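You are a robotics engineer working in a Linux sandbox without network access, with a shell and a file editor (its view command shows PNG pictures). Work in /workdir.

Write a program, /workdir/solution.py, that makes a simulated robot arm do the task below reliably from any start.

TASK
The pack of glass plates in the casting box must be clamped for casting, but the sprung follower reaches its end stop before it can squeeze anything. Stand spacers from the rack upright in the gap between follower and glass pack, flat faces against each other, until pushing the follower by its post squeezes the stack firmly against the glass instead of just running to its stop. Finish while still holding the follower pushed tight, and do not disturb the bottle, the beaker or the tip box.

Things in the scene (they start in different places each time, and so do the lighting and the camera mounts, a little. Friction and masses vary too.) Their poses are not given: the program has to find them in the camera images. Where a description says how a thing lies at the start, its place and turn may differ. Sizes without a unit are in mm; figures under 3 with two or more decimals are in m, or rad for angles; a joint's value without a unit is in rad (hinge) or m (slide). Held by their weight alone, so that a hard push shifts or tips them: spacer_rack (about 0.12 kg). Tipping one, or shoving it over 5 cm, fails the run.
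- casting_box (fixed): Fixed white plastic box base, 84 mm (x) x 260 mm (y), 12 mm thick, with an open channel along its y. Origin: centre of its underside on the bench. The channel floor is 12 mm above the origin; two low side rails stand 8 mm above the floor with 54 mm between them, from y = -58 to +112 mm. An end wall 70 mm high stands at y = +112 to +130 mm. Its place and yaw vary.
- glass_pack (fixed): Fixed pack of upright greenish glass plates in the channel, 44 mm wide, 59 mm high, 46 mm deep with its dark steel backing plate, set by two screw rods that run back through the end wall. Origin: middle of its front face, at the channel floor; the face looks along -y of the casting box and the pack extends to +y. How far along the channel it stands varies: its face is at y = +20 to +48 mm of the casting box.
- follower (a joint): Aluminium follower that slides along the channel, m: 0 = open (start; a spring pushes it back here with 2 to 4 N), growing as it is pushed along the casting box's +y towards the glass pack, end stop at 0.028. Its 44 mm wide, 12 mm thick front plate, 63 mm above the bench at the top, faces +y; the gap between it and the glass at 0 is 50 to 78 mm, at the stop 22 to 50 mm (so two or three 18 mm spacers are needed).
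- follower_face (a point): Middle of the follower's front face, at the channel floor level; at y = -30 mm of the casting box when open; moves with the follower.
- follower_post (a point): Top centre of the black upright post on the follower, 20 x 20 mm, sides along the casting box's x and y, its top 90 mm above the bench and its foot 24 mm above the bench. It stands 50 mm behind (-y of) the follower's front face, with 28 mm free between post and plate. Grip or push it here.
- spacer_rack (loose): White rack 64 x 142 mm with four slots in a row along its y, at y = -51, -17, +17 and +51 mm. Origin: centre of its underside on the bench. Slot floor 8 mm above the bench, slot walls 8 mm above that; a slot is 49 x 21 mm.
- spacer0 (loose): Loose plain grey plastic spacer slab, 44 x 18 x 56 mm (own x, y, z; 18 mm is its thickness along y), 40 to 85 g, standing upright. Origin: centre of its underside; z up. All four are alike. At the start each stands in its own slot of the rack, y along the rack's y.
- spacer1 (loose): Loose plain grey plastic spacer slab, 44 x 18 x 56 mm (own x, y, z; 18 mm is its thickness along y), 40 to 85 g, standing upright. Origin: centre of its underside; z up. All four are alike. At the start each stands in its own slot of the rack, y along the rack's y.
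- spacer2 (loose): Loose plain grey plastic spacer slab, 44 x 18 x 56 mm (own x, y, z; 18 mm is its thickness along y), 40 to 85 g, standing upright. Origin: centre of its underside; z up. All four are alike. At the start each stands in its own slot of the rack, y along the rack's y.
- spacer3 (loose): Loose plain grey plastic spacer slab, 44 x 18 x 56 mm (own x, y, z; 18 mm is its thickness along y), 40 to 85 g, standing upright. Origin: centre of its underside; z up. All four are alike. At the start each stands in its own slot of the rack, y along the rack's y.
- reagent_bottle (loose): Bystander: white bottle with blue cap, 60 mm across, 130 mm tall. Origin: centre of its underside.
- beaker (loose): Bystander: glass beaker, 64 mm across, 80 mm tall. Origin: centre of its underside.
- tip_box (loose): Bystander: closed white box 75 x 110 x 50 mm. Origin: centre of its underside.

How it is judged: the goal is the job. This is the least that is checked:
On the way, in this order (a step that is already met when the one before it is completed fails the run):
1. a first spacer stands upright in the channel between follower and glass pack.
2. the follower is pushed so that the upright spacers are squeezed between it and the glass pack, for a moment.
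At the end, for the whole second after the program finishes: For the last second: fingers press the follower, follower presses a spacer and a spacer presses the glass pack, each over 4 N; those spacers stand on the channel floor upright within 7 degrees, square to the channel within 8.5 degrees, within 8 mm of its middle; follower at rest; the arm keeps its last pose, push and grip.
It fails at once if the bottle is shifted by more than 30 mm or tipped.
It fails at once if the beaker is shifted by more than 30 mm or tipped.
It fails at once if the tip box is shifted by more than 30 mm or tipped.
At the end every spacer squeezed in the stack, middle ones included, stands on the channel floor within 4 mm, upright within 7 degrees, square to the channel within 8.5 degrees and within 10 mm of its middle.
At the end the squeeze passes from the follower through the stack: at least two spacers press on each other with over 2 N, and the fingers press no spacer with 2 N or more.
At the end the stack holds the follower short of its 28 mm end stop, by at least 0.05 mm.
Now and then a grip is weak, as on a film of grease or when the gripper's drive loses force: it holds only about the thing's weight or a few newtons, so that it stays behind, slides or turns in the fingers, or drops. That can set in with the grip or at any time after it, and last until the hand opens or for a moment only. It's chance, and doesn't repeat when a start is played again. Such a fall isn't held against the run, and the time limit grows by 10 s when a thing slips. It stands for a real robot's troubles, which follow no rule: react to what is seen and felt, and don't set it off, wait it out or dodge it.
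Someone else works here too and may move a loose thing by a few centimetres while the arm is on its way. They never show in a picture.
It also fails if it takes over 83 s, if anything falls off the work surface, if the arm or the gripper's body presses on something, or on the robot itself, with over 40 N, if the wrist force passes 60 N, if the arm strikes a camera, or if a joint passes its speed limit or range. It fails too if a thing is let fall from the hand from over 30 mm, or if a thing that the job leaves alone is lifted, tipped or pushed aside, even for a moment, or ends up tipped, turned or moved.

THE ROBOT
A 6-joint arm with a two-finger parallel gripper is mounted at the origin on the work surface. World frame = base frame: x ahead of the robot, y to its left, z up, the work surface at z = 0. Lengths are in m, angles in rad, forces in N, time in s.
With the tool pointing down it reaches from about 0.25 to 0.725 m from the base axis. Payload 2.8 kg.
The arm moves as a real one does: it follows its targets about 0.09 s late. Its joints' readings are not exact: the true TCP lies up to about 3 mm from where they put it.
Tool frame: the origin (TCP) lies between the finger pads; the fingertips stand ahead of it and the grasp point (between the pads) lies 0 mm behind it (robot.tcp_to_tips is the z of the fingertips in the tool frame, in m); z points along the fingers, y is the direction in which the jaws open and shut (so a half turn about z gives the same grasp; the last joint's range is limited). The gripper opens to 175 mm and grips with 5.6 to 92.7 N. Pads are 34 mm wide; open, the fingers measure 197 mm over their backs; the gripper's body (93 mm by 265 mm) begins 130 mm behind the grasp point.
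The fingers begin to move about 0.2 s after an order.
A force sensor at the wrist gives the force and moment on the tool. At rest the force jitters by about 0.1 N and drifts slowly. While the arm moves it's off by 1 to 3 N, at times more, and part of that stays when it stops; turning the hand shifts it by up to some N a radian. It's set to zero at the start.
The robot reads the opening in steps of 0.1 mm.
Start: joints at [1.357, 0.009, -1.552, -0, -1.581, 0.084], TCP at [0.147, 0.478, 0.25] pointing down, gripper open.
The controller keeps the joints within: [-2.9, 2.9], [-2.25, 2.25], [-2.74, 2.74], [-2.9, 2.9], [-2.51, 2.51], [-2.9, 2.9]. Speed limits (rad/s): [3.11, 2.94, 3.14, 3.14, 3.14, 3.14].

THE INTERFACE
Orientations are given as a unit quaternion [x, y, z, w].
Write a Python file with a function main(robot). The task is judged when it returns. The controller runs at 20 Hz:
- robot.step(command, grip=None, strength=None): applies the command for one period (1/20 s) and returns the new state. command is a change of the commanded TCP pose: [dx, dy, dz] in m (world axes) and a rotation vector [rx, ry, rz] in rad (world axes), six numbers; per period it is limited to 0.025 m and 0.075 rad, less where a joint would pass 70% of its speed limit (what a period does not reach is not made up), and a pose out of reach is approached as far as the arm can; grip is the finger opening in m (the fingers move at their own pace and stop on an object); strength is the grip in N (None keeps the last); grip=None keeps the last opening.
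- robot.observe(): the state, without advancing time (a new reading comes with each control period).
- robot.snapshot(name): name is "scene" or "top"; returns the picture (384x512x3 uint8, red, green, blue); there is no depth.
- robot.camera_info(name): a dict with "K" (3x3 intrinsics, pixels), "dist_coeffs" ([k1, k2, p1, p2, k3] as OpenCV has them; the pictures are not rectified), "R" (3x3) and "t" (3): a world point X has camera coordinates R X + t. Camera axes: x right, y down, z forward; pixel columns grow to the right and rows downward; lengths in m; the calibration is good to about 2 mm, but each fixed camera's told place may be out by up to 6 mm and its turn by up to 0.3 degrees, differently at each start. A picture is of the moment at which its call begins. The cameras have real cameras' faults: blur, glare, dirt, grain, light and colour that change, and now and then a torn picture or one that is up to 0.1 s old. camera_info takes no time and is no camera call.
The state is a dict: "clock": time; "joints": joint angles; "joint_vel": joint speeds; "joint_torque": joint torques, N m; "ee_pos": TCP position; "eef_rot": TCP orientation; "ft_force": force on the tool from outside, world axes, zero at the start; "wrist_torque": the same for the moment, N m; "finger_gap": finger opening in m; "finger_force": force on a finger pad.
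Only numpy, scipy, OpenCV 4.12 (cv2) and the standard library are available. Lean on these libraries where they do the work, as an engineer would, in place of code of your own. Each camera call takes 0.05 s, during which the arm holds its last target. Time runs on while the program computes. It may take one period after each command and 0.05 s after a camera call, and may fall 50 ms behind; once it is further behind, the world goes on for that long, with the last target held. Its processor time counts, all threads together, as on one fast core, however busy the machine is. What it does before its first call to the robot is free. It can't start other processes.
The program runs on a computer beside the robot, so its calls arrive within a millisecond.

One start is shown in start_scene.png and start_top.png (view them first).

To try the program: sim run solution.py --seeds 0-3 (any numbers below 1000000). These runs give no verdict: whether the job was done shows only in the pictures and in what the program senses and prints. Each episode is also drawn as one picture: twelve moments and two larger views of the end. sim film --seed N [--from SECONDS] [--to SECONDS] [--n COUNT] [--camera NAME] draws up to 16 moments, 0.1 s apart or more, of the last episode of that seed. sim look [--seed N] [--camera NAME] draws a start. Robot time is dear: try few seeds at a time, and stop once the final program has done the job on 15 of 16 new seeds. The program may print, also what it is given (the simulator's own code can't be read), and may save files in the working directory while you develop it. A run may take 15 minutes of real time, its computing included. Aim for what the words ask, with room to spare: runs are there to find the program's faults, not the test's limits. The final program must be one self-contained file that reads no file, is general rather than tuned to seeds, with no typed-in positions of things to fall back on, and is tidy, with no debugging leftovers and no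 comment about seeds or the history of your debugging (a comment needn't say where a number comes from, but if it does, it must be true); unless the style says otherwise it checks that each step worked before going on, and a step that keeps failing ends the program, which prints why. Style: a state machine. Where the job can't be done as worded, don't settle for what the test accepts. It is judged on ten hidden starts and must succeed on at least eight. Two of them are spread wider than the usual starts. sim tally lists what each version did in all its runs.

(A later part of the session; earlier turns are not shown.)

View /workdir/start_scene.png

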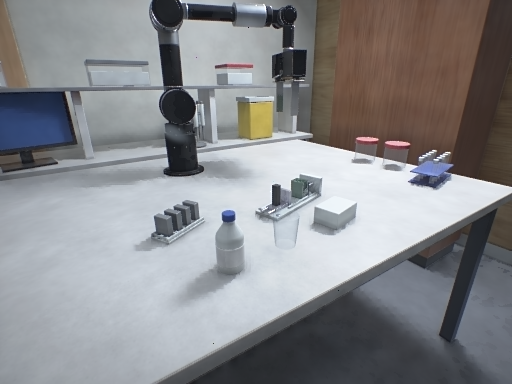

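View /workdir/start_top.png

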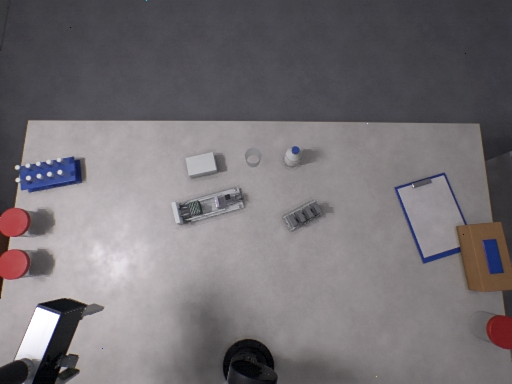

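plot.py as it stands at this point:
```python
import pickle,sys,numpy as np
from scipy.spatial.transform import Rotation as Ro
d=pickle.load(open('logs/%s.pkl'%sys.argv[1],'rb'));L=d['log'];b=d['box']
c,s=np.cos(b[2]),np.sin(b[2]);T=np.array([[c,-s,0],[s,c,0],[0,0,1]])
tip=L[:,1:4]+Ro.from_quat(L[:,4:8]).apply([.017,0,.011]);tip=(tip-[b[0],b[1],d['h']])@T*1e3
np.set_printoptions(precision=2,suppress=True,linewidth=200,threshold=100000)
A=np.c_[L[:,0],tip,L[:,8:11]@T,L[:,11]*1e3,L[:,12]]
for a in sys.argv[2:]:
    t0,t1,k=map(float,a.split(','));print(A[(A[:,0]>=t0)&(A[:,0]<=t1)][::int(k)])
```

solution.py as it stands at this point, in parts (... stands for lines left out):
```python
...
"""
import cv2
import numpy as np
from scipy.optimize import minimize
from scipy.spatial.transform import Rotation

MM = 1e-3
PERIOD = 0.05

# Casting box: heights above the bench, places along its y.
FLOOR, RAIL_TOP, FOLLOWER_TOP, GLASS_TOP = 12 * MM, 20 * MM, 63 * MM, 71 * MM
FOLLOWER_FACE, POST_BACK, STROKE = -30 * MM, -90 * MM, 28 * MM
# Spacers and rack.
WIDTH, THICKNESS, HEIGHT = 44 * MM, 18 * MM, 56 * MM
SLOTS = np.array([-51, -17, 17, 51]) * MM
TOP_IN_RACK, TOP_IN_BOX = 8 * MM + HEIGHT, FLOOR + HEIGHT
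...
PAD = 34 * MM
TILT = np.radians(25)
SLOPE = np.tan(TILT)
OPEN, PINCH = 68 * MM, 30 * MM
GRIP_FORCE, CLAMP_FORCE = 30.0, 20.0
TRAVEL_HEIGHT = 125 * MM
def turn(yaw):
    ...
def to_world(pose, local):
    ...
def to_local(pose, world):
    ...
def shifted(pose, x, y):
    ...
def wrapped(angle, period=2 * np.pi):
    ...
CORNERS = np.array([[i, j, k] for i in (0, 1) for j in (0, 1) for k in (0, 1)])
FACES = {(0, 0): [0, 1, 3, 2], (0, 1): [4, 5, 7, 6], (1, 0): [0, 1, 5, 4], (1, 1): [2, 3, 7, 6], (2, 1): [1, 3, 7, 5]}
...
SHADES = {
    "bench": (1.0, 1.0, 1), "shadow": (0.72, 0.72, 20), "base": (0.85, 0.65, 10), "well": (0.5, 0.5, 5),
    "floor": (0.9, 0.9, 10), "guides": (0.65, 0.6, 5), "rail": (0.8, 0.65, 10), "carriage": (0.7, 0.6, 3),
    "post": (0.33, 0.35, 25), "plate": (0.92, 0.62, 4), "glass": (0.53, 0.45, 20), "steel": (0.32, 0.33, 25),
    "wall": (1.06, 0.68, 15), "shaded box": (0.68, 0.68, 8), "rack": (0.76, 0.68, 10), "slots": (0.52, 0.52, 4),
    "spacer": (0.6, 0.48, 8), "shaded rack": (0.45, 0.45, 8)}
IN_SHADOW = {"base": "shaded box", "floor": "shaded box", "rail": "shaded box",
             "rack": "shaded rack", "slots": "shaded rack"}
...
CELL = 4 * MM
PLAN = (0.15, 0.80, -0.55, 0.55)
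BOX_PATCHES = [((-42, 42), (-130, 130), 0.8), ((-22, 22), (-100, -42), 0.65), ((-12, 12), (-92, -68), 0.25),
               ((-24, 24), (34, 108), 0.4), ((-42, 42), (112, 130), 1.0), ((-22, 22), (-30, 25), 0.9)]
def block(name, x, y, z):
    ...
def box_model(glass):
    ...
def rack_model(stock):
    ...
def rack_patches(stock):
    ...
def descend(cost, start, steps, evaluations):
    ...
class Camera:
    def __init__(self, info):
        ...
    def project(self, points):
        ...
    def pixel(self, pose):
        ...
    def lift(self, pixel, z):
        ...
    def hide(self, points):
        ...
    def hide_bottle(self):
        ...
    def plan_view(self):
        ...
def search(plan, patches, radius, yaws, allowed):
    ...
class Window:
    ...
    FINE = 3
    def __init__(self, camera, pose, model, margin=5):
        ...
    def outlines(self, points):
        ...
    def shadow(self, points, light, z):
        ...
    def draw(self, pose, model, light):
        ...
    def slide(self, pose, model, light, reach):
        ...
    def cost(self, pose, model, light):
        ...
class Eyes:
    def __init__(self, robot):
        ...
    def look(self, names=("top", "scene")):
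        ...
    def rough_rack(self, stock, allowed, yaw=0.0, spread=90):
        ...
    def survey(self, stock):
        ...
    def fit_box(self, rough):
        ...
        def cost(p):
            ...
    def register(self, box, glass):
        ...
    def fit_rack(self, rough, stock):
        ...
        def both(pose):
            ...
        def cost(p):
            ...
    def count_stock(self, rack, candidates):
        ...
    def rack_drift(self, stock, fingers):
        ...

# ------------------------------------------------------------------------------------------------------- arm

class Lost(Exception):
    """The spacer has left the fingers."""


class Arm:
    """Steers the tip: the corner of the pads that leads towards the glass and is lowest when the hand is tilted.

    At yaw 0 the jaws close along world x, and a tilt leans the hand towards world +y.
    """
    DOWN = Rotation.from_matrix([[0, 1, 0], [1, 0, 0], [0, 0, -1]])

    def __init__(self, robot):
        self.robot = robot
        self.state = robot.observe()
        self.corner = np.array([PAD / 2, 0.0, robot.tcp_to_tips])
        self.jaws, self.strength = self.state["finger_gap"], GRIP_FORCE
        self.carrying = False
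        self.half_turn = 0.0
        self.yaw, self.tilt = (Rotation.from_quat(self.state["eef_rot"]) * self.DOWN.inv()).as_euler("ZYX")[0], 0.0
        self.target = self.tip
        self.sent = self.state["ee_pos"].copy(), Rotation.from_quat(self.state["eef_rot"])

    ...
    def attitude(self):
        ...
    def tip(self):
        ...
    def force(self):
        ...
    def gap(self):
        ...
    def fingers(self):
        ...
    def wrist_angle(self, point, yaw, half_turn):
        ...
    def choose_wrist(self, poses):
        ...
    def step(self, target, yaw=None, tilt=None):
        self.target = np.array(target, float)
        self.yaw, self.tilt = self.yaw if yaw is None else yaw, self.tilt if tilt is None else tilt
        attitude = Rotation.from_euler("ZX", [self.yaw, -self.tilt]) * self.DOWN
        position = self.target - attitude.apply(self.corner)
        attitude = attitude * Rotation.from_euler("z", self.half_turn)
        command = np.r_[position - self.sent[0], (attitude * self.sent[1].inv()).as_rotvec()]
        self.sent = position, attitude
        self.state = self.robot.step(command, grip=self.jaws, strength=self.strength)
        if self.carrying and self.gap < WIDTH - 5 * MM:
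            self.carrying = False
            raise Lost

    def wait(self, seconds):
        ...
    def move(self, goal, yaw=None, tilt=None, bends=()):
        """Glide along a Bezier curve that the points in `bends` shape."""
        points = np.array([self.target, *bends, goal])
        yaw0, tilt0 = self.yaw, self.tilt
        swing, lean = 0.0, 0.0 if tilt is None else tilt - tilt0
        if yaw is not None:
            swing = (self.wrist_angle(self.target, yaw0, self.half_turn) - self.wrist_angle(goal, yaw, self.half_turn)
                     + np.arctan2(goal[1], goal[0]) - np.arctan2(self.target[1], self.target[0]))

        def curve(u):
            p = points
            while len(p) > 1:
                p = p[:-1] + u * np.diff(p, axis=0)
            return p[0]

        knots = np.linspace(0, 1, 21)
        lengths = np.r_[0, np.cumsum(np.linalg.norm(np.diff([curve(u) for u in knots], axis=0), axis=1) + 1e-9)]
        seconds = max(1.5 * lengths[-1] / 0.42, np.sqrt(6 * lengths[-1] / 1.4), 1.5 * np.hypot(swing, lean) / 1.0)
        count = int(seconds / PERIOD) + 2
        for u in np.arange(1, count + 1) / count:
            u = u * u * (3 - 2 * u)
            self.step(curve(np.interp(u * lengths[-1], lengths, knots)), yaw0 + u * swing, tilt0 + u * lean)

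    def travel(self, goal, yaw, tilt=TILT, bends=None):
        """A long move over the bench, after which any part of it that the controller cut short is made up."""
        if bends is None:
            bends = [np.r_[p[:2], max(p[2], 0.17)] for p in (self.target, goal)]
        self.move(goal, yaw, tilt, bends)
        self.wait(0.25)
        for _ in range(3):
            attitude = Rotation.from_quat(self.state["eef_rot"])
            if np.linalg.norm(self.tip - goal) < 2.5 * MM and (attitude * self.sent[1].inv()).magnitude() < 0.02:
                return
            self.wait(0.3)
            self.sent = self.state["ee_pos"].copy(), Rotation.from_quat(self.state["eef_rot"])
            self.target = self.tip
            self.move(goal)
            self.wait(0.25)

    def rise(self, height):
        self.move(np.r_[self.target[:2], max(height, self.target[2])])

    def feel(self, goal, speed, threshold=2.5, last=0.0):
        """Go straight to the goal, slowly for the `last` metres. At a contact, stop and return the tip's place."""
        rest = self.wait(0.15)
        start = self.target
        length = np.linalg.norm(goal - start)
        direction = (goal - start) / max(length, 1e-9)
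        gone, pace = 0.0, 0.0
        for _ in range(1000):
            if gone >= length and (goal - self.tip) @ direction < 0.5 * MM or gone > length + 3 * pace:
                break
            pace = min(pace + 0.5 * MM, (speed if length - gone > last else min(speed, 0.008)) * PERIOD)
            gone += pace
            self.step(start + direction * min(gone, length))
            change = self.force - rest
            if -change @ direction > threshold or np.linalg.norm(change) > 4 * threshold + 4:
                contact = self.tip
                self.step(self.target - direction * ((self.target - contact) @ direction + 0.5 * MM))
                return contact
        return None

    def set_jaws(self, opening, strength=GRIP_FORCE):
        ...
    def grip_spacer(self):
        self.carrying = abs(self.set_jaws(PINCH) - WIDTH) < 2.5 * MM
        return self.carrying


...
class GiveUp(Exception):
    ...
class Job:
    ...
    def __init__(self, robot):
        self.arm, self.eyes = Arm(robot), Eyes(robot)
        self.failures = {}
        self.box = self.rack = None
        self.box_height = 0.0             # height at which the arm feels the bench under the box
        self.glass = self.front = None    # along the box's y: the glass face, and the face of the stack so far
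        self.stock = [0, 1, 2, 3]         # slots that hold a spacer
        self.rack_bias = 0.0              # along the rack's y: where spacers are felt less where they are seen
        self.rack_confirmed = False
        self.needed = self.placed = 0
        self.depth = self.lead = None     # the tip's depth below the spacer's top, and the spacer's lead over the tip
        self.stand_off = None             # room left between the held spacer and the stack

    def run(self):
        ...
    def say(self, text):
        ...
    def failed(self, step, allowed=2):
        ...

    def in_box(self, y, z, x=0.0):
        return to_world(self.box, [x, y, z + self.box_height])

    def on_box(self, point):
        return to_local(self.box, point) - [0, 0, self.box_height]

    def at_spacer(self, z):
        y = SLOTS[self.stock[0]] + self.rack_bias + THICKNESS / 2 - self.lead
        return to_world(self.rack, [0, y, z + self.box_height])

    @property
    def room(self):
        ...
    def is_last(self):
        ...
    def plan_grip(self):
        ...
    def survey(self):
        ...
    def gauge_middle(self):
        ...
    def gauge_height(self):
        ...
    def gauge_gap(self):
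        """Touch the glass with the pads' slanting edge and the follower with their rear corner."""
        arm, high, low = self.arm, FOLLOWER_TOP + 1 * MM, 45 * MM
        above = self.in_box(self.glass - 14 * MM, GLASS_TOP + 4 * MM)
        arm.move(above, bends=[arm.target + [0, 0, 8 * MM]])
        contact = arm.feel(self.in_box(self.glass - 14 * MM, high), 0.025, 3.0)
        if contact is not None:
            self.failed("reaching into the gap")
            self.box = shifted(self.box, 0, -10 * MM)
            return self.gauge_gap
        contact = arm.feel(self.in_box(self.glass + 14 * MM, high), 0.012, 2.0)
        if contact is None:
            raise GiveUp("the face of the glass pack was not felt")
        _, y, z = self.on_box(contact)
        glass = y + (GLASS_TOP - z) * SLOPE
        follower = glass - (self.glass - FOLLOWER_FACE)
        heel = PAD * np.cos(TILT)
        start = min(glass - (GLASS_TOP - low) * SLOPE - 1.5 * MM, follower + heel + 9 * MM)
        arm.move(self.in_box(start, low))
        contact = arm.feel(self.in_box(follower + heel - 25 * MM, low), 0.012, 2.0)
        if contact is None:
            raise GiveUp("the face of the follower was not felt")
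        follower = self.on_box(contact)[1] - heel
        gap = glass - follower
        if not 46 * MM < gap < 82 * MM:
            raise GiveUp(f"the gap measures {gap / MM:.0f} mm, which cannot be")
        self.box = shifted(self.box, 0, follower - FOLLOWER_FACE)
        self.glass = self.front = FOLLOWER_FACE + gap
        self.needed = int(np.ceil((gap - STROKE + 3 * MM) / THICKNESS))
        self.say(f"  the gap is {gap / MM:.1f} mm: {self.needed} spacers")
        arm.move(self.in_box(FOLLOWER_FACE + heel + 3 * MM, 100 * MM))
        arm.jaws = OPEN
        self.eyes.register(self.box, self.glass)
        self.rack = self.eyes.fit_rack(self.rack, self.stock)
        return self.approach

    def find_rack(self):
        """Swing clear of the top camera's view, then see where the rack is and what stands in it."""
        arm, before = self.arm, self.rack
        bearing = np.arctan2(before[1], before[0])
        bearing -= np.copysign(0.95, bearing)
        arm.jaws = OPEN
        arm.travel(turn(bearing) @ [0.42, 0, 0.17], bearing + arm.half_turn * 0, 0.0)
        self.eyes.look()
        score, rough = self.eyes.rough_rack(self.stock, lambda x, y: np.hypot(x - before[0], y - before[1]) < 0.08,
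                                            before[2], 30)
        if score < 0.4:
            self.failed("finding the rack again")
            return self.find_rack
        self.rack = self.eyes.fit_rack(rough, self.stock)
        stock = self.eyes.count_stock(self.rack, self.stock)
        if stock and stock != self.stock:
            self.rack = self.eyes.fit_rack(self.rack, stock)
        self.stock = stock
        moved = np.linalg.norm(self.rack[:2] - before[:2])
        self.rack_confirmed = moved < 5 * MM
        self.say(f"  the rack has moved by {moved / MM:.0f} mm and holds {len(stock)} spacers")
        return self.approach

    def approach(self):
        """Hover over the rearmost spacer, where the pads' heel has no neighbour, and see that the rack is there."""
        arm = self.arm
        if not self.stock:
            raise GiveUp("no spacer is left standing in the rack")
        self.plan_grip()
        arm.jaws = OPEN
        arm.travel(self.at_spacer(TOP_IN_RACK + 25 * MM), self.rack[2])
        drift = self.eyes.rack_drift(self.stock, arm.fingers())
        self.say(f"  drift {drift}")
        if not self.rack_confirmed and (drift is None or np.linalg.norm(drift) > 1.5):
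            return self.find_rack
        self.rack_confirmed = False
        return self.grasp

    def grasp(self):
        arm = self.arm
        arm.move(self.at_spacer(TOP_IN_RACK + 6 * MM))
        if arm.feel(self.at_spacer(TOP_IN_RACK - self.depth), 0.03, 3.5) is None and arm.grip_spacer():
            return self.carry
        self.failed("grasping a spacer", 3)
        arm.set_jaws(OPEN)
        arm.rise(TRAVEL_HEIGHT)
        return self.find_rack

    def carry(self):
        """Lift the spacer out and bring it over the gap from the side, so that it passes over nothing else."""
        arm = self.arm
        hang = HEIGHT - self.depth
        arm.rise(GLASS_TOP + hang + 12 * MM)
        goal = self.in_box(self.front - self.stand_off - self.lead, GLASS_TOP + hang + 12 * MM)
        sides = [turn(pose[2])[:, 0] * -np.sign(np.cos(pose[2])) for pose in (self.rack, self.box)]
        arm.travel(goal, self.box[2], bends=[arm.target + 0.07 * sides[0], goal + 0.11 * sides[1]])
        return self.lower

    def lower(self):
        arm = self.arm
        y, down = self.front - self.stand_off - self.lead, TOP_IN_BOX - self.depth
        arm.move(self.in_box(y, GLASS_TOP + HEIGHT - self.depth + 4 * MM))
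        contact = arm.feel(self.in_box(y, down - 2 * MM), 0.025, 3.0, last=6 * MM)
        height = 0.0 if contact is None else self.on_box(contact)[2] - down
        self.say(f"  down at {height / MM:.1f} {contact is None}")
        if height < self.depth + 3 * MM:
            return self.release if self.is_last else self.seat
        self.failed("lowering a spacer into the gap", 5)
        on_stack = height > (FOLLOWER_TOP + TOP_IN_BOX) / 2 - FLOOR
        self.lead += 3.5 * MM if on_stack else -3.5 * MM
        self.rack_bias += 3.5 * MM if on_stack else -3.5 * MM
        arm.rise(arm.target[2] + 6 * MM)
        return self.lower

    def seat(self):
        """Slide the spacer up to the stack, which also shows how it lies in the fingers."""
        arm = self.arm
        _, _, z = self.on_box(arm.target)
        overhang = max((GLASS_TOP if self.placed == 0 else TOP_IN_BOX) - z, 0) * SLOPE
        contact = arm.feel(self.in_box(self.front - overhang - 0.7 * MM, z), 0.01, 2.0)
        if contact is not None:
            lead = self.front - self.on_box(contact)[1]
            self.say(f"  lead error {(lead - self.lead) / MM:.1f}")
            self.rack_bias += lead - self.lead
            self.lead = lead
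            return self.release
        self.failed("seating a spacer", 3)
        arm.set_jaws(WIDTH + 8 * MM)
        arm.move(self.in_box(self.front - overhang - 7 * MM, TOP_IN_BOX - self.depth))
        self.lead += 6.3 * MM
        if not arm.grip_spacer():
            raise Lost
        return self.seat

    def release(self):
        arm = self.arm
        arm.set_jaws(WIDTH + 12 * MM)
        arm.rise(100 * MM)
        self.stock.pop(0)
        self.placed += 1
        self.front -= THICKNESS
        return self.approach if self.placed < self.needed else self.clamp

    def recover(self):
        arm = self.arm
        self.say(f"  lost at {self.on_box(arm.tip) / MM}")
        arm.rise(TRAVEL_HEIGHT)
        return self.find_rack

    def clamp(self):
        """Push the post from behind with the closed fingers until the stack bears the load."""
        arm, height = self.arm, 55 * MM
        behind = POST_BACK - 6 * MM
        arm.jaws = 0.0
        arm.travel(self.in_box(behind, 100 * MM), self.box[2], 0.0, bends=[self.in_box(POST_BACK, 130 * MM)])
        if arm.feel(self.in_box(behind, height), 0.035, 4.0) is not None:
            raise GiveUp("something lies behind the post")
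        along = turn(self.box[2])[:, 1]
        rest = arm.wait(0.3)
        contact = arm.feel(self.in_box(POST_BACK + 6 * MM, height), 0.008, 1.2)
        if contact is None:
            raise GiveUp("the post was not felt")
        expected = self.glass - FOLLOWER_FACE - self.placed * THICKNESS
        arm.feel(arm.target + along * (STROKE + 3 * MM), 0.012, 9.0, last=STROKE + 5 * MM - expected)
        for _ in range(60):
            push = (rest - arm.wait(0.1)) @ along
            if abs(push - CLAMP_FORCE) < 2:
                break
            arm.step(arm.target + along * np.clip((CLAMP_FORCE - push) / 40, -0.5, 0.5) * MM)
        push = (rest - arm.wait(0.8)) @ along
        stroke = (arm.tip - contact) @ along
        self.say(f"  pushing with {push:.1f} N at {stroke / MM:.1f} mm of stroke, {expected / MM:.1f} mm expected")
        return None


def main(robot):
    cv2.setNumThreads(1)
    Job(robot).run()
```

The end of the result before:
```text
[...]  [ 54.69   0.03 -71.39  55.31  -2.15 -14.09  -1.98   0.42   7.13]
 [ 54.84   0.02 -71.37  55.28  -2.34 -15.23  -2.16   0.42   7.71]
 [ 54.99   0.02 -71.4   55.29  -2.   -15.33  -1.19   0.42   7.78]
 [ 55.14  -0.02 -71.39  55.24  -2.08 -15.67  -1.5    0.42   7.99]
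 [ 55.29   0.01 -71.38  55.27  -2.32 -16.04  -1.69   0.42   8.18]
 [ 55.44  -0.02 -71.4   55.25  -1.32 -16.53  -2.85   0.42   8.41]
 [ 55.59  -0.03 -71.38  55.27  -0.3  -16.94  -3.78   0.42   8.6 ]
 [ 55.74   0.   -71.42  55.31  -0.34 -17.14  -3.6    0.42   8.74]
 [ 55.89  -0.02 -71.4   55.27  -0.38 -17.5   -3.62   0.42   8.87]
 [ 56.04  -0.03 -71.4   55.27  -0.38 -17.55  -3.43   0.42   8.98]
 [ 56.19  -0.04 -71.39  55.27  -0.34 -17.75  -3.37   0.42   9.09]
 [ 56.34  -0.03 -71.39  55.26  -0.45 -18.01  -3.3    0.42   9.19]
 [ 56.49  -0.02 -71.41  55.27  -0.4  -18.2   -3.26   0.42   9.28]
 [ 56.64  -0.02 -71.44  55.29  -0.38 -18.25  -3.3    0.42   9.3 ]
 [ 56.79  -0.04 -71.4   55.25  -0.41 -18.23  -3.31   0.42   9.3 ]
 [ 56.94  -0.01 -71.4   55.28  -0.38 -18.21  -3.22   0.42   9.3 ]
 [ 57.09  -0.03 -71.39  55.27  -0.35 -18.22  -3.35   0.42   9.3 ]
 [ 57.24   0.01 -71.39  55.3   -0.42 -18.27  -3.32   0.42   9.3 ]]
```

```bash
cd /workdir; python3 plot.py 37073 27.6,28.4,1 33.9,35.2,1 39.2,40,1 45.2,46.3,1; cat > shots.py <<'E'
import pickle,sys,numpy as np,cv2
sys.path.insert(0,'.')
import solution as S
d=pickle.load(open('logs/%s.pkl'%sys.argv[1],'rb'));p=[float(a)/1e3 for a in sys.argv[2:4]]
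T=[]
for t,n,im in d['shots'][::3]:
    c=S.Camera(d['info'][n]);u,v=c.pixel(p).astype(int);o=cv2.resize(im[v-35:v+35,u-45:u+45],None,fx=5,fy=5,interpolation=cv2.INTER_CUBIC);cv2.putText(o,'%.1f'%t,(5,20),0,.7,(255,0,0),2);T.append(o)
while len(T)%4:T.append(T[0]*0)
cv2.imwrite('v.png',np.vstack([np.hstack(T[i:i+4]) for i in range(0,len(T),4)])[:,:,::-1])
E
python3 shots.py 37073 540 -232
```

View /workdir/v.png

```text
[[  27.64  -95.99 -432.17   47.96    0.32    0.34   -0.16   68.04    0.  ]
 [  27.69  -95.9  -432.21   47.98    0.24    0.29    0.23   68.04    0.  ]
 [  27.74  -95.91 -432.21   47.96    0.22    0.29    0.4    68.04    0.  ]
 [  27.79  -95.9  -432.22   47.98    0.33    0.34    0.34   68.04    0.  ]
 [  27.84  -95.89 -432.23   47.98    0.28    0.3     0.2    62.48    0.  ]
 [  27.89  -95.93 -432.23   47.97    0.31    0.36    0.3    52.4     0.  ]
 [  27.94  -95.9  -432.22   47.96    0.52    0.52    0.5    43.68   30.11]
 [  27.99  -95.91 -432.25   47.98    0.35    0.37    0.71   43.68   29.99]
 [  28.04  -95.87 -432.22   47.99    0.31    0.41    0.69   43.68   29.99]
 [  28.09  -95.89 -432.24   48.01    0.25    0.36    0.7    43.68   29.99]
 [  28.14  -95.87 -432.22   47.98    0.44    0.18    0.34   43.68   29.99]
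 [  28.19  -96.44 -432.24   48.72    0.84    0.6    -2.54   43.68   29.99]
 [  28.24  -97.67 -432.24   51.99    0.15    0.24   -2.32   43.68   29.99]
 [  28.29  -97.94 -432.17   57.86    0.13    0.02   -2.27   43.68   29.99]
 [  28.34  -97.5  -432.4    65.92    0.8    -0.01   -1.34   43.68   29.99]
 [  28.39  -96.78 -432.79   75.22    0.53   -0.38   -0.76   43.68   29.99]]
[[33.94  0.16  7.6  54.22  0.18  0.4  -0.35 43.68 29.99]
 [33.99  0.13  7.59 53.81  0.45 -0.14 -0.23 43.68 29.99]
 [34.04  0.16  7.63 53.41  0.25  0.05 -0.56 43.68 29.99]
 [34.09  0.11  7.58 52.99  0.32  0.22 -0.26 43.68 29.99]
 [34.14  0.09  7.6  52.56  0.44  0.18 -0.35 43.68 29.99]
 [34.19  0.12  7.39 52.36 -0.97  1.15  5.92 43.68 30.  ]
 [34.24  0.17  7.27 52.36 -0.76  1.23  5.73 43.68 30.  ]
 [34.29  0.18  7.3  52.4  -0.67  1.27  5.72 43.68 30.  ]
 [34.34  0.18  7.31 52.41 -0.76  1.26  5.68 43.68 30.  ]
 [34.39  0.21  7.29 52.39 -0.71  1.24  5.69 43.68 30.  ]
 [34.44  0.18  7.31 52.38 -0.71  1.24  5.77 43.68 30.  ]
 [34.49  0.19  7.3  52.37 -0.77  1.24  5.65 43.68 30.  ]
 [34.54  0.19  7.34 52.38 -0.63  1.32  5.75 43.68 30.  ]
 [34.59  0.17  7.32 52.37 -0.6   1.2   5.59 43.68 30.  ]
 [34.64  0.2   7.3  52.38 -0.69  1.24  6.1  43.68 30.  ]
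 [34.69  0.19  7.35 52.32 -1.76  0.85  8.61 43.68 30.  ]
 [34.74  0.31  7.61 52.38 -0.99 -0.66  6.96 43.68 30.01]
 [34.79  0.41  7.91 52.38 -0.33 -1.11  6.97 43.68 30.01]
 [34.84  0.46  8.07 52.36 -0.2  -1.41  7.29 43.68 30.01]
 [34.89  0.48  7.94 52.34 -0.32  0.6   7.49 43.68 30.01]
 [34.94  0.5   7.57 52.35  0.18  1.25  8.07 43.68 30.01]
 [34.99  0.53  7.43 52.38  0.12  1.32  7.86 43.68 30.01]
 [35.04  0.54  7.4  52.38  0.21  1.23  6.84 43.68 30.  ]
 [35.09  0.32  7.33 52.2   0.67  0.26  1.   49.14  0.  ]
 [35.14  0.1   7.21 52.01  0.38  0.44  0.53 53.55  0.  ]
 [35.19  0.    7.19 51.93  0.29  0.47  0.41 55.12  0.  ]]
[[  39.24  -87.58 -387.78   47.98    0.25    0.59    0.27   68.04    0.  ]
 [  39.29  -87.52 -387.77   48.      0.29    0.51    0.18   68.04    0.  ]
 [  39.34  -87.52 -387.79   48.01    0.39    0.54    0.25   68.04    0.  ]
 [  39.39  -87.5  -387.8    48.04    0.31    0.47    0.22   62.48    0.  ]
 [  39.44  -87.52 -387.76   47.98    0.35    0.48    0.24   52.4     0.  ]
 [  39.49  -87.53 -387.78   47.98    0.52    0.58    0.3    43.79   30.12]
 [  39.54  -87.51 -387.79   48.      0.36    0.6     0.66   43.79   30.  ]
 [  39.59  -87.53 -387.79   48.01    0.41    0.66    0.7    43.79   30.  ]
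 [  39.64  -87.51 -387.79   48.02    0.32    0.54    0.67   43.79   30.  ]
 [  39.69  -87.54 -387.8    47.99    0.37    0.11   -0.04   43.89   14.14]
 [  39.74  -88.02 -387.82   48.77    0.76    0.76   -2.6    43.89   11.41]
 [  39.79  -89.26 -387.94   52.1     0.35    0.39   -2.88   43.89   11.12]
 [  39.84  -89.53 -387.88   57.98   -0.6     0.76   -2.32   43.89   11.09]
 [  39.89  -89.12 -388.07   66.04   -0.23   -0.     -1.82   43.89   11.09]
 [  39.94  -88.36 -388.39   75.28    0.25   -0.46   -1.03   43.89   11.08]
 [  39.99  -87.65 -388.74   84.89    0.1    -0.09   -0.53   43.89   11.08]]
[[45.24  0.13 -3.85 54.59  0.02  0.39 -0.32 43.89 11.08]
 [45.29  0.12 -3.86 54.21  0.47  0.38 -0.16 43.89 11.08]
 [45.34  0.15 -3.85 53.8   0.47  0.23 -0.24 43.89 11.08]
 [45.39  0.13 -3.88 53.41  0.67  0.25 -0.23 43.89 11.08]
 [45.44  0.12 -3.88 52.98  0.44  0.28 -0.24 43.89 11.08]
 [45.49  0.1  -3.85 52.58 -0.01  0.38  1.02 43.89 11.08]
 [45.54  0.08 -3.93 52.26  0.15  0.4   1.09 43.89 11.08]
 [45.59  0.1  -3.96 51.92  0.04  0.24  1.21 43.89 11.08]
 [45.64  0.13 -3.92 51.51  0.06  0.26  0.97 43.89 11.08]
 [45.69  0.13 -3.88 51.09 -0.15  0.19  1.07 43.89 11.08]
 [45.74  0.1  -3.87 50.67 -0.01 -0.05  0.94 43.89 11.08]
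 [45.79  0.12 -3.86 50.41  0.27  0.11  0.86 43.89 11.08]
 [45.84  0.09 -3.89 50.3   0.12  0.02  1.08 43.89 11.09]
 [45.89  0.12 -3.87 50.3   0.07  0.11  1.03 43.89 11.08]
 [45.94  0.11 -3.89 50.33  0.15  0.08  1.15 43.89 11.08]
 [45.99  0.11 -3.87 50.3   0.13  0.14  1.09 43.89 11.08]
 [46.04  0.1  -3.87 50.3   0.38  0.04  0.37 49.35  0.  ]
 [46.09  0.09 -3.89 50.3   0.1   0.21  0.23 53.66  0.  ]
 [46.14  0.09 -3.85 50.29  0.14  0.14  0.06 55.23  0.  ]
 [46.19  0.11 -3.86 50.29 -0.    0.08  0.06 55.75  0.  ]
 [46.24  0.11 -3.88 50.29  0.09  0.09  0.08 55.86  0.  ]
 [46.29 -0.26 -4.06 50.59  0.59  0.71 -1.57 55.97  0.  ]]
```

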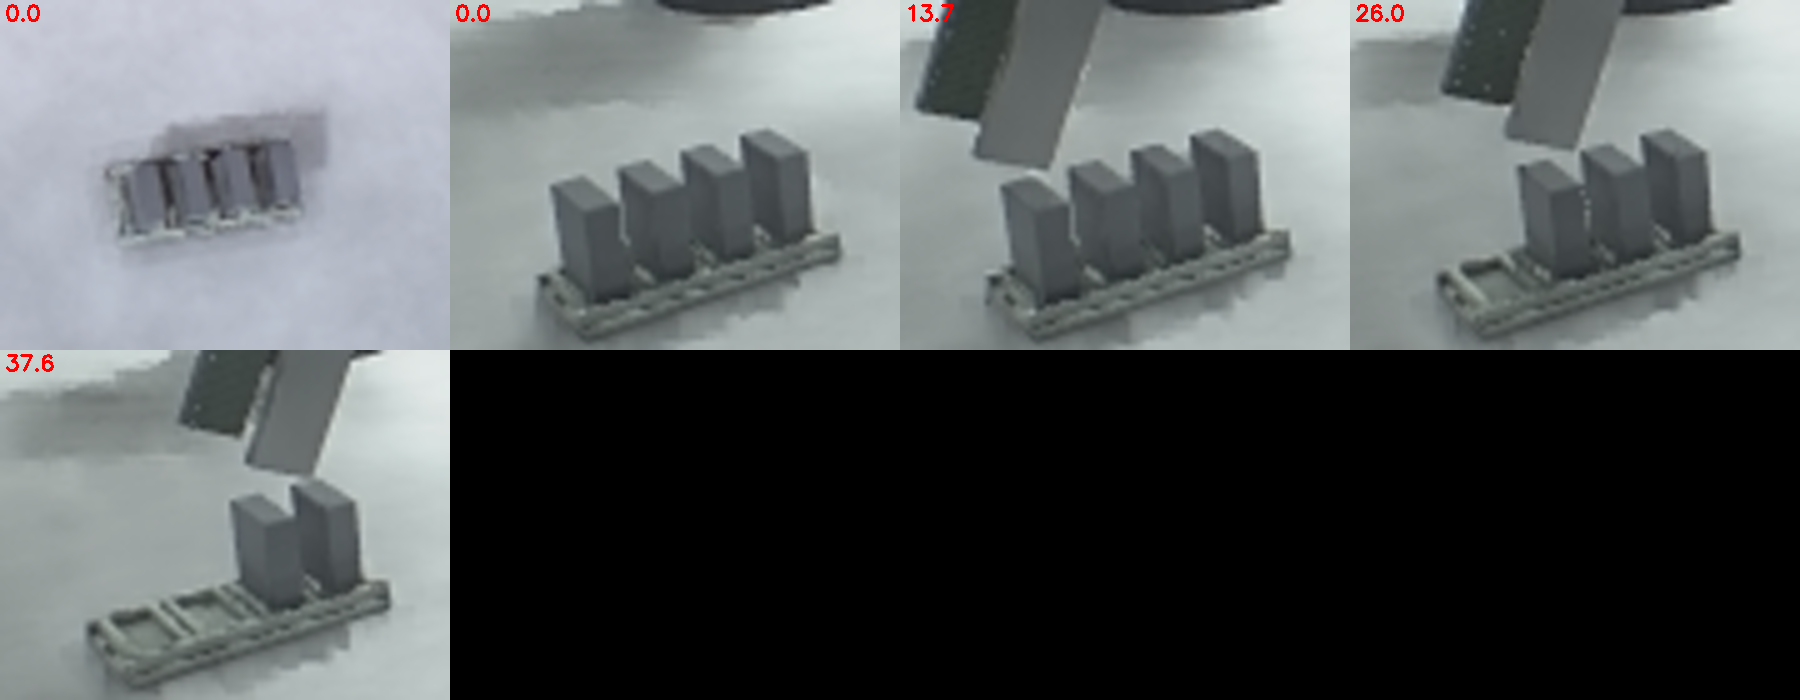

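```bash
cd /workdir; python3 - <<'E'
s=open('solution.py').read()
def rep(a,b):
    global s
    assert s.count(a)==1,(s.count(a),a); s=s.replace(a,b)
def between(a,b,new):
    global s
    i=s.index(a);j=s.index(b,i); s=s[:i]+new+s[j:]
between("        seconds = max(1.5 * lengths","    def travel",'''        seconds = max(duration(lengths[-1], 0.44), duration(np.hypot(swing, lean), 1.1), 3 * PERIOD)
        times = np.arange(PERIOD / 2, seconds + PERIOD, PERIOD)
        speeds = np.sin(np.minimum(np.minimum(times, times[::-1]) / min(RAMP, seconds / 2), 1) * np.pi / 2) ** 2
        for u in np.cumsum(speeds) / speeds.sum():
            self.step(curve(np.interp(u * lengths[-1], lengths, knots)), yaw0 + u * swing, tilt0 + u * lean)

''')
rep('''class Arm:
''','''def duration(distance, speed):
    """Time for a move that speeds up and slows down over RAMP seconds each, or over half of a short move."""
    cruise = distance / speed
    return cruise + RAMP if cruise > RAMP else 2 * np.sqrt(cruise * RAMP)


class Arm:
''')
rep("PERIOD = 0.05\n","PERIOD, RAMP = 0.05, 0.45\n")
rep("        self.carrying = False\n        self.half_turn","        self.carrying = self.weakened = False\n        self.half_turn")
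rep('''        if self.carrying and self.gap < WIDTH - 5 * MM:
            self.carrying = False
            raise Lost
''','''        if self.carrying:
            self.weakened |= self.state["finger_force"] < 0.75 * self.strength
            if self.gap < WIDTH - 5 * MM:
                self.carrying = False
                raise Lost
''')
rep('''        self.carrying = abs(self.set_jaws(PINCH) - WIDTH) < 2.5 * MM
''','''        self.carrying = abs(self.set_jaws(PINCH) - WIDTH) < 2.5 * MM
        self.weakened = False
''')
rep('''                self.step(self.target - direction * ((self.target - contact) @ direction + 0.5 * MM))
''','''                self.step(self.target - direction * ((self.target - contact) @ direction + relief))
''')
rep("def feel(self, goal, speed, threshold=2.5, last=0.0):","def feel(self, goal, speed, threshold=2.5, last=0.0, relief=0.7 * MM):")
rep('''"""Go straight to the goal, slowly for the `last` metres. At a contact, stop and return the tip's place."""''','''"""Go straight to the goal, slowly over the last stretch. At a contact, ease off and return the tip's place."""''')
rep("min(speed, 0.008)","min(speed, 0.01)")
rep("        self.rack_confirmed = False\n        self.needed","        self.doubt = self.excuse = np.zeros(2)   # the rack's drift as last seen, and as last shown to be false\n        self.needed")
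rep('''        above = self.in_box(self.glass - 14 * MM, GLASS_TOP + 4 * MM)
        arm.move(above, bends=[arm.target + [0, 0, 8 * MM]])
        contact = arm.feel(self.in_box(self.glass - 14 * MM, high), 0.025, 3.0)
        if contact is not None:
''','''        arm.move(self.in_box(self.glass - 17 * MM, GLASS_TOP + 3 * MM), bends=[arm.target + [0, 0, 10 * MM]])
        if arm.feel(self.in_box(self.glass - 17 * MM, high), 0.025, 3.0) is not None:
''')
rep("high), 0.012, 2.0)","high), 0.014, 2.0)")
between("    def find_rack(self):","def main(",'''    def find_rack(self):
        """Swing clear of the top camera's view, then see where the rack is and what stands in it."""
        arm, before = self.arm, self.rack
        bearing = np.arctan2(before[1], before[0])
        bearing -= np.copysign(0.95, bearing)
        arm.jaws = OPEN
        arm.travel(turn(bearing) @ [0.42, 0, 0.17], bearing, 0.0)
        self.eyes.look()
        score, rough = self.eyes.rough_rack(self.stock, lambda x, y: np.hypot(x - before[0], y - before[1]) < 0.08,
                                            before[2], 30)
        if score < 0.4:
            self.failed("finding the rack again")
            return self.find_rack
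        self.rack = self.eyes.fit_rack(rough, self.stock)
        stock = self.eyes.count_stock(self.rack, self.stock)
        if stock and stock != self.stock:
            self.rack = self.eyes.fit_rack(self.rack, stock)
        self.stock = stock
        moved = np.linalg.norm(self.rack[:2] - before[:2])
        if moved < 6 * MM:
            self.excuse = self.doubt
        self.say(f"  the rack has moved by {moved / MM:.0f} mm and holds {len(stock)} spacers")
        return self.approach

    def approach(self):
        """Hover over the rearmost spacer, where the pads' heel has no neighbour, and see that the rack is there."""
        arm = self.arm
        if not self.stock:
            raise GiveUp("no spacer is left standing in the rack")
        self.plan_grip()
        arm.jaws = OPEN
        arm.travel(self.at_spacer(TOP_IN_RACK + 22 * MM), self.rack[2])
        drift = self.doubt = self.eyes.rack_drift(self.stock, arm.fingers())
        self.say(f"  drift {drift}")
        excuse, self.excuse = self.excuse, np.zeros(2)
        if drift is None or excuse is None:
            in_place = excuse is None and (drift is None or np.linalg.norm(drift) < 1.5)
        else:
            in_place = min(np.linalg.norm(drift), np.linalg.norm(drift - excuse)) < 1.5
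        if not in_place:
            self.failed("seeing the rack in its place", 6)
            return self.find_rack
        arm.move(self.at_spacer(TOP_IN_RACK + 6 * MM))
        return self.grasp

    def grasp(self):
        """Take the spacer and ease it out of its slot; if the grip feels weak, put it back and take it anew."""
        arm, grip = self.arm, self.at_spacer(TOP_IN_RACK - self.depth)
        if arm.feel(grip, 0.035, 3.5) is not None or not arm.grip_spacer():
            self.failed("grasping a spacer", 3)
            arm.set_jaws(OPEN)
            arm.rise(TRAVEL_HEIGHT)
            return self.find_rack
        for height in (0.5, 1.2, 2, 3, 4, 5, 6, 7.5, 9):
            arm.step(grip + [0, 0, height * MM])
            if arm.weakened:
                self.failed("getting a firm grip", 5)
                arm.move(grip)
                arm.set_jaws(WIDTH + 10 * MM)
                return self.grasp
        return self.carry

    def carry(self):
        """Bring the spacer over the gap from the side, so that it passes over nothing else."""
        arm = self.arm
        height = GLASS_TOP + HEIGHT - self.depth + 12 * MM
        arm.rise(height)
        goal = self.in_box(self.front - self.stand_off - self.lead, height)
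        sides = [self.near_side(pose) for pose in (self.rack, self.box)]
        arm.travel(goal, self.box[2], bends=[arm.target + 0.08 * sides[0], goal + 0.13 * sides[1]])
        return self.lower

    def lower(self):
        """Go down until the spacer meets the floor; if it meets the stack or the follower instead, step aside."""
        arm = self.arm
        y, down = self.front - self.stand_off - self.lead, TOP_IN_BOX - self.depth
        arm.move(self.in_box(y, GLASS_TOP + HEIGHT - self.depth + 6 * MM))
        contact = arm.feel(self.in_box(y, down - 2.5 * MM), 0.035, 3.0, last=5.5 * MM, relief=1.3 * MM)
        if contact is None:
            self.say("  the floor was not felt")
            self.let_go()
            return self.inspect
        height = self.on_box(contact)[2] - down
        self.say(f"  down at {height / MM:.1f} {arm.weakened}")
        if height < self.depth:
            if self.is_last:
                return self.release
            return self.regrip if abs(height) > 1.3 * MM or arm.weakened else self.seat
        self.failed("lowering a spacer into the gap", 4)
        if height < FOLLOWER_TOP - FLOOR - 3 * MM:
            shift = 0.0
        else:
            shift = 3.5 * MM if height > (FOLLOWER_TOP + TOP_IN_BOX) / 2 - FLOOR else -3.5 * MM
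        self.lead += shift
        self.rack_bias += shift
        arm.rise(arm.target[2] + 6 * MM)
        return self.lower

    def regrip(self):
        """Let the spacer settle upright on the floor, and take it again."""
        arm = self.arm
        arm.set_jaws(WIDTH + 10 * MM)
        down = TOP_IN_BOX - self.depth
        rearmost = FOLLOWER_FACE + (FOLLOWER_TOP - down) / SLOPE + 2 * MM
        arm.move(self.in_box(max(self.front - self.stand_off - self.lead, rearmost), down))
        if not arm.grip_spacer():
            self.failed("taking a spacer again in the gap")
            self.let_go()
            return self.clear_gap
        arm.step(arm.target + [0, 0, 1 * MM])
        self.trust_lead = False
        return self.seat

    def seat(self):
        """Slide the spacer up to the stack, which also shows how it lies in the fingers."""
        arm = self.arm
        z = self.on_box(arm.target)[2]
        overhang = ((GLASS_TOP if self.placed == 0 else TOP_IN_BOX) - z) * SLOPE
        contact = arm.feel(self.in_box(self.front - overhang - 0.7 * MM, z), 0.012, 2.5, relief=0.2 * MM)
        if contact is None:
            self.failed("sliding a spacer up to the stack", 4)
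            self.stand_off, self.lead = 3 * MM, 14 * MM
            return self.regrip
        error = self.front - self.on_box(contact)[1] - self.lead
        self.say(f"  lead error {error / MM:.1f}")
        if self.trust_lead:
            self.rack_bias += np.clip(error, -6 * MM, 6 * MM)
        return self.release

    def let_go(self):
        self.arm.set_jaws(WIDTH + 12 * MM)
        self.arm.rise(100 * MM)

    def release(self):
        self.let_go()
        return self.count

    def count(self):
        self.placed += 1
        self.front -= THICKNESS
        return self.approach if self.placed < self.needed else self.clamp

    def recover(self):
        """The spacer has slipped out: what to check depends on where that happened."""
        arm, tip = self.arm, self.arm.tip
        self.say(f"  lost at {self.on_box(tip) / MM} {to_local(self.rack, tip) / MM}")
        arm.rise(TRAVEL_HEIGHT)
        x, y, _ = self.on_box(tip)
        if abs(x) < 0.1 and abs(y) < 0.11:
            return self.inspect
        if self.taken is not None and np.linalg.norm((tip - self.at_slot(self.taken))[:2]) < 0.03:
            self.stock.insert(0, self.taken)
        return self.find_rack

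    def inspect(self):
        """Feel for the top of a spacer that was not felt to stand on the floor."""
        arm = self.arm
        y = self.front - min(self.stand_off + THICKNESS / 2, self.room / 2)
        arm.rise(GLASS_TOP + HEIGHT + 4 * MM)
        arm.jaws = 10 * MM
        arm.travel(self.in_box(y, GLASS_TOP + HEIGHT + 4 * MM), self.box[2], bends=[])
        contact = arm.feel(self.in_box(y, FOLLOWER_TOP - 2 * MM), 0.035, 2.5, last=12 * MM)
        top = 0.0 if contact is None else self.on_box(contact)[2]
        self.say(f"  felt a top at {top / MM:.1f} mm")
        arm.rise(max(top, GLASS_TOP) + 8 * MM)
        if top > GLASS_TOP + 2 * MM:
            return self.fish(y, max(top - 14 * MM, GLASS_TOP + 2 * MM), TILT)
        if self.room < PAD + 5 * MM:
            return self.find_rack if contact is None else self.count
        if abs(top - TOP_IN_BOX) > 1.2 * MM:
            return self.clear_gap
        return self.count if self.is_last else self.regrip

    def clear_gap(self):
        return self.fish(FOLLOWER_FACE + (self.room + PAD) / 2, RAIL_TOP + 3 * MM, 0.0)

    def fish(self, y, z, tilt):
        """Close wide jaws across the channel, and lay whatever they catch on the bench beside the box."""
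        arm = self.arm
        arm.jaws = 100 * MM
        above = self.in_box(y, max(z + 22 * MM, GLASS_TOP + 15 * MM))
        arm.travel(above, self.box[2], tilt, bends=[])
        arm.feel(self.in_box(y, z), 0.045, 4.0, relief=2 * MM)
        if arm.set_jaws(4 * MM) > THICKNESS - 4 * MM:
            self.say("  taking a fallen spacer out of the way")
            arm.rise(140 * MM)
            spots = [self.in_box(along, 0) + 0.11 * self.near_side(self.box) for along in (-0.05, 0.08)]
            spot = max(spots, key=lambda p: np.linalg.norm(p[:2] - self.rack[:2]))
            arm.move(spot + [0, 0, 85 * MM], bends=[spot + [0, 0, 160 * MM]])
            arm.feel(spot + [0, 0, 4 * MM], 0.045, 3.5)
        arm.set_jaws(max(arm.gap + 12 * MM, OPEN))
        arm.rise(TRAVEL_HEIGHT)
        return self.find_rack

    def clamp(self):
        """Push the post from behind with the closed fingers until the stack bears the load."""
        arm, height, along = self.arm, 62 * MM, turn(self.box[2])[:, 1]
        behind = POST_BACK - 6 * MM
        arm.jaws = 0.0
        arm.travel(self.in_box(behind, 98 * MM), self.box[2], 0.0, bends=[self.in_box(POST_BACK, 130 * MM)])
        if arm.feel(self.in_box(behind, height), 0.05, 5.0) is not None:
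            raise GiveUp("something lies behind the post")
        rest = arm.wait(0.25)
        contact = arm.feel(self.in_box(POST_BACK + 6 * MM, height), 0.01, 1.3, relief=-0.5 * MM)
        if contact is None:
            raise GiveUp("the post was not felt")
        expected = self.room
        for _ in range(150):
            push, stroke = (rest - arm.force) @ along, (arm.tip - contact) @ along
            if push > CLAMP_FORCE:
                break
            arm.step(arm.target + along * (0.8 if push < 7 and stroke < expected - 5 * MM else 0.2) * MM)
        push, stroke = (rest - arm.wait(0.7)) @ along, (arm.tip - contact) @ along
        self.say(f"  pushing with {push:.1f} N at {stroke / MM:.1f} mm of stroke, {expected / MM:.1f} mm expected")
        at_stop = stroke > max(STROKE - 2 * MM, expected + 1 * MM)
        if push > CLAMP_FORCE / 2 and stroke > expected - 4 * MM and not at_stop:
            return None
        self.failed("squeezing the stack")
        arm.move(self.in_box(behind, height))
        arm.rise(TRAVEL_HEIGHT)
        if not at_stop:
            return self.clamp
        self.placed -= 1
        self.front += THICKNESS
        self.plan_grip()
        return self.inspect


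''')
rep('''                return self.grasp
        return self.carry
''','''                return self.grasp
        self.taken, self.trust_lead = self.stock.pop(0), True
        return self.carry
''')
rep('''        arm, grip = self.arm, self.at_spacer(TOP_IN_RACK - self.depth)
''','''        arm, grip = self.arm, self.at_spacer(TOP_IN_RACK - self.depth)
        self.taken = None
''')
rep('''        self.rack_bias = 0.0 ''','''        self.taken = None                 # the slot that the held spacer came from
        self.trust_lead = False           # the spacer still lies in the fingers as it was taken from the rack
        self.rack_bias = 0.0 ''')
rep('''    def at_spacer(self, z):''','''    @staticmethod
    def near_side(pose):
        """The direction across a thing that leads towards the robot."""
        across = turn(pose[2])[:, 0]
        return -np.sign(across[0]) * across

    def at_slot(self, slot):
        return to_world(self.rack, [0, SLOTS[slot], 0])

    def at_spacer(self, z):''')
open('solution.py','w').write(s)
E
cat solution.py devwrap.py > dev.py; sim run dev.py --seeds 2-9 > out.txt; grep -vE "s  [a-z_]+$" out.txt
```

```text
seed 2: ran (51.26 s, 0.91 s of it while the program computed)
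  peaks (forces smoothed over 0.04 s; joint_speed as a share of its limit): {'wrist_N': 31.95, 'joint_speed': 0.53}
  printed:
           survey [ 462.5 -197.5  -15.3] 65.8
     11.3 s    the gap is 66.4 mm: 3 spacers
           box [ 457.  -201.2  -15.3] h -0.3 [-1.3 -1.3] [1.4 0.3]
           rack [608.3 202.4 -12.3] [-5.1  3.3]
     13.8 s    drift [-0.01600742 -0.30440585]
     21.0 s    down at -0.5 False
     21.5 s    lead error 7.4
     24.1 s    drift [-0.00980619 -0.128212  ]
     31.5 s    down at -0.6 False
     32.0 s    lead error 3.9
     34.8 s    drift [ 0.01363713 -0.32741909]
     40.5 s    down at 50.0 False
     40.5 s    failed at lowering a spacer into the gap
     42.9 s    down at 9.2 False
     50.0 s    pushing with 20.8 N at 11.8 mm of stroke, 12.4 mm expected
     50.0 s  done: the follower holds the stack against the glass
    logs/95302.pkl j6 [-1.85  0.08]
seed 3: ran (51.27 s, 1.67 s of it while the program computed)
  peaks (forces smoothed over 0.04 s; joint_speed as a share of its limit): {'wrist_N': 21.63, 'joint_speed': 0.42}
  printed:
           survey [542.6 281.6   3. ] 61.0
     11.5 s    the gap is 62.0 mm: 3 spacers
           box [540.8 280.3   3. ] h 0.3 [ 0.  -0.1] [0.5 1. ]
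           rack [ 523.7 -134.8   -9.4] [-0.4  2.1]
     14.3 s    drift [-0.00172547  0.00746301]
     21.7 s    down at 0.4 False
     22.4 s    lead error 3.3
     25.1 s    drift [-0.00461364 -0.18807848]
     32.4 s    down at 0.3 False
     33.2 s    lead error -1.1
     35.8 s    drift [-0.2425227  -0.13354005]
     42.9 s    down at 0.3 False
     50.0 s    pushing with 21.2 N at 7.0 mm of stroke, 8.0 mm expected
     50.0 s  done: the follower holds the stack against the glass
    logs/4796.pkl j6 [-1.28  0.08]
seed 4: ran (52.18 s, 1.38 s of it while the program computed)
  peaks (forces smoothed over 0.04 s; joint_speed as a share of its limit): {'wrist_N': 37.86, 'joint_speed': 0.42}
  printed:
           survey [ 478.  -260.5  -16.5] 76.7
     12.0 s    the gap is 76.1 mm: 3 spacers
           box [ 484.1 -262.5  -16.5] h -0.2 [-0.7  1.7] [ 0.  -1.4]
           rack [458.1 178.1 -19.6] [-3.3 -0.9]
     14.6 s    drift [ 0.05762276 -0.5273111 ]
     21.8 s    down at -0.1 False
     22.8 s    lead error -0.6
     25.4 s    drift [ 0.27378828 -0.40083246]
     32.7 s    down at -0.1 False
     33.3 s    lead error 3.7
     36.0 s    drift [ 0.04487181 -0.24541868]
     43.1 s    down at 2.3 True
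     50.9 s    pushing with 21.2 N at 21.3 mm of stroke, 22.1 mm expected
     50.9 s  done: the follower holds the stack against the glass
    logs/48050.pkl j6 [-1.9   0.08]
seed 5: ran (51.13 s, 1.62 s of it while the program computed)
  peaks (forces smoothed over 0.04 s; joint_speed as a share of its limit): {'wrist_N': 21.78, 'joint_speed': 0.36}
  printed:
           survey [474.6 190.5  -9. ] 71.2
     11.0 s    the gap is 69.0 mm: 3 spacers
           box [476.1 188.2  -9. ] h -0.5 [-0.9  0.2] [-0.  0.]
           rack [ 482.9 -223.5  -11.3] [ 2.5 -1. ]
     13.8 s    drift [0.08269376 0.00751584]
     21.2 s    down at 0.2 False
     22.1 s    lead error 1.8
     24.8 s    drift [-0.11431896 -0.08652896]
     32.1 s    down at 0.3 False
     33.0 s    lead error -1.4
     35.6 s    drift [-0.12945989 -0.28285067]
     42.7 s    down at 0.2 False
     49.8 s    pushing with 21.1 N at 14.5 mm of stroke, 15.0 mm expected
     49.8 s  done: the follower holds the stack against the glass
    logs/38933.pkl j6 [-1.4   0.08]
seed 6: ran (12.42 s, 0.97 s of it while the program computed)
  peaks (forces smoothed over 0.04 s; joint_speed as a share of its limit): {'wrist_N': 12.54, 'joint_speed': 0.3}
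  printed:
           survey [ 587.2 -218.8   -4.8] 53.5
     11.1 s  gave up: the gap measures 43 mm, which cannot be
    logs/7625.pkl j6 [-1.36  0.08]
seed 7: ran (40.32 s, 1.32 s of it while the program computed)
  peaks (forces smoothed over 0.04 s; joint_speed as a share of its limit): {'wrist_N': 31.13, 'joint_speed': 0.39}
  printed:
           survey [505.4 217.  -12.1] 60.8
     10.7 s    the gap is 59.2 mm: 2 spacers
           box [508.4 213.4 -12.1] h -0.1 [-0.7  1.3] [ 1.  -0.3]
           rack [ 568.8 -119.7    0. ] [-4.7  2.5]
     13.4 s    drift [-0.04680712 -0.09127058]
     20.6 s    down at 0.3 False
     21.5 s    lead error 2.1
     24.0 s    drift [ 0.05862135 -0.45512542]
     31.2 s    down at 0.2 False
     39.0 s    pushing with 21.0 N at 22.8 mm of stroke, 23.2 mm expected
     39.0 s  done: the follower holds the stack against the glass
    logs/7229.pkl j6 [-1.41  0.08]
seed 8: ran (40.52 s, 0.97 s of it while the program computed)
  peaks (forces smoothed over 0.04 s; joint_speed as a share of its limit): {'wrist_N': 23.6, 'joint_speed': 0.47}
  printed:
           survey [ 457.4 -184.5   12.2] 60.3
     11.1 s    the gap is 57.8 mm: 2 spacers
           box [ 456.5 -183.9   12.2] h -0.7 [0.7 0.2] [0.9 1.8]
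           rack [525.5 189.1  10. ] [ 5.2 -2. ]
     13.6 s    drift [-0.0217378  -0.00587127]
     20.8 s    down at -0.7 False
     21.8 s    lead error -0.1
     24.3 s    drift [0.37856242 0.42445815]
     31.6 s    down at -0.6 False
     39.2 s    pushing with 21.3 N at 20.8 mm of stroke, 21.8 mm expected
     39.2 s  done: the follower holds the stack against the glass
    logs/19938.pkl j6 [-2.26  0.08]
seed 9: ran (51.61 s, 1.11 s of it while the program computed)
  peaks (forces smoothed over 0.04 s; joint_speed as a share of its limit): {'wrist_N': 32.27, 'joint_speed': 0.35}
  printed:
           survey [569.4 237.3  10.8] 66.6
     10.7 s    the gap is 64.7 mm: 3 spacers
           box [563.9 236.4  10.8] h 0.2 [-1.2 -2.2] [ 0.3 -1.1]
           rack [ 617.7 -249.9   -1.1] [ 5.7 -0.1]
     13.6 s    drift [ 0.01059692 -0.02874455]
     21.3 s    down at 0.1 False
     22.1 s    lead error 2.0
     25.0 s    drift [-0.1958981  -0.00664655]
     32.5 s    down at 0.2 False
     33.3 s    lead error -0.9
     36.0 s    drift [-0.37026975 -0.05567537]
     43.3 s    down at 0.2 False
     50.3 s    pushing with 20.9 N at 9.7 mm of stroke, 10.7 mm expected
     50.3 s  done: the follower holds the stack against the glass
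    logs/78762.pkl j6 [-1.6   0.08]
seed 2 drawn, picture: /workdir/pics/film_35_2.png
seed 3 drawn, picture: /workdir/pics/film_35_3.png
seed 4 drawn, picture: /workdir/pics/film_35_4.png
seed 5 drawn, picture: /workdir/pics/film_35_5.png
seed 6 drawn, picture: /workdir/pics/film_35_6.png
seed 7 drawn, picture: /workdir/pics/film_35_7.png
seed 8 drawn, picture: /workdir/pics/film_35_8.png
seed 9 drawn, picture: /workdir/pics/film_35_9.png
8 run
```

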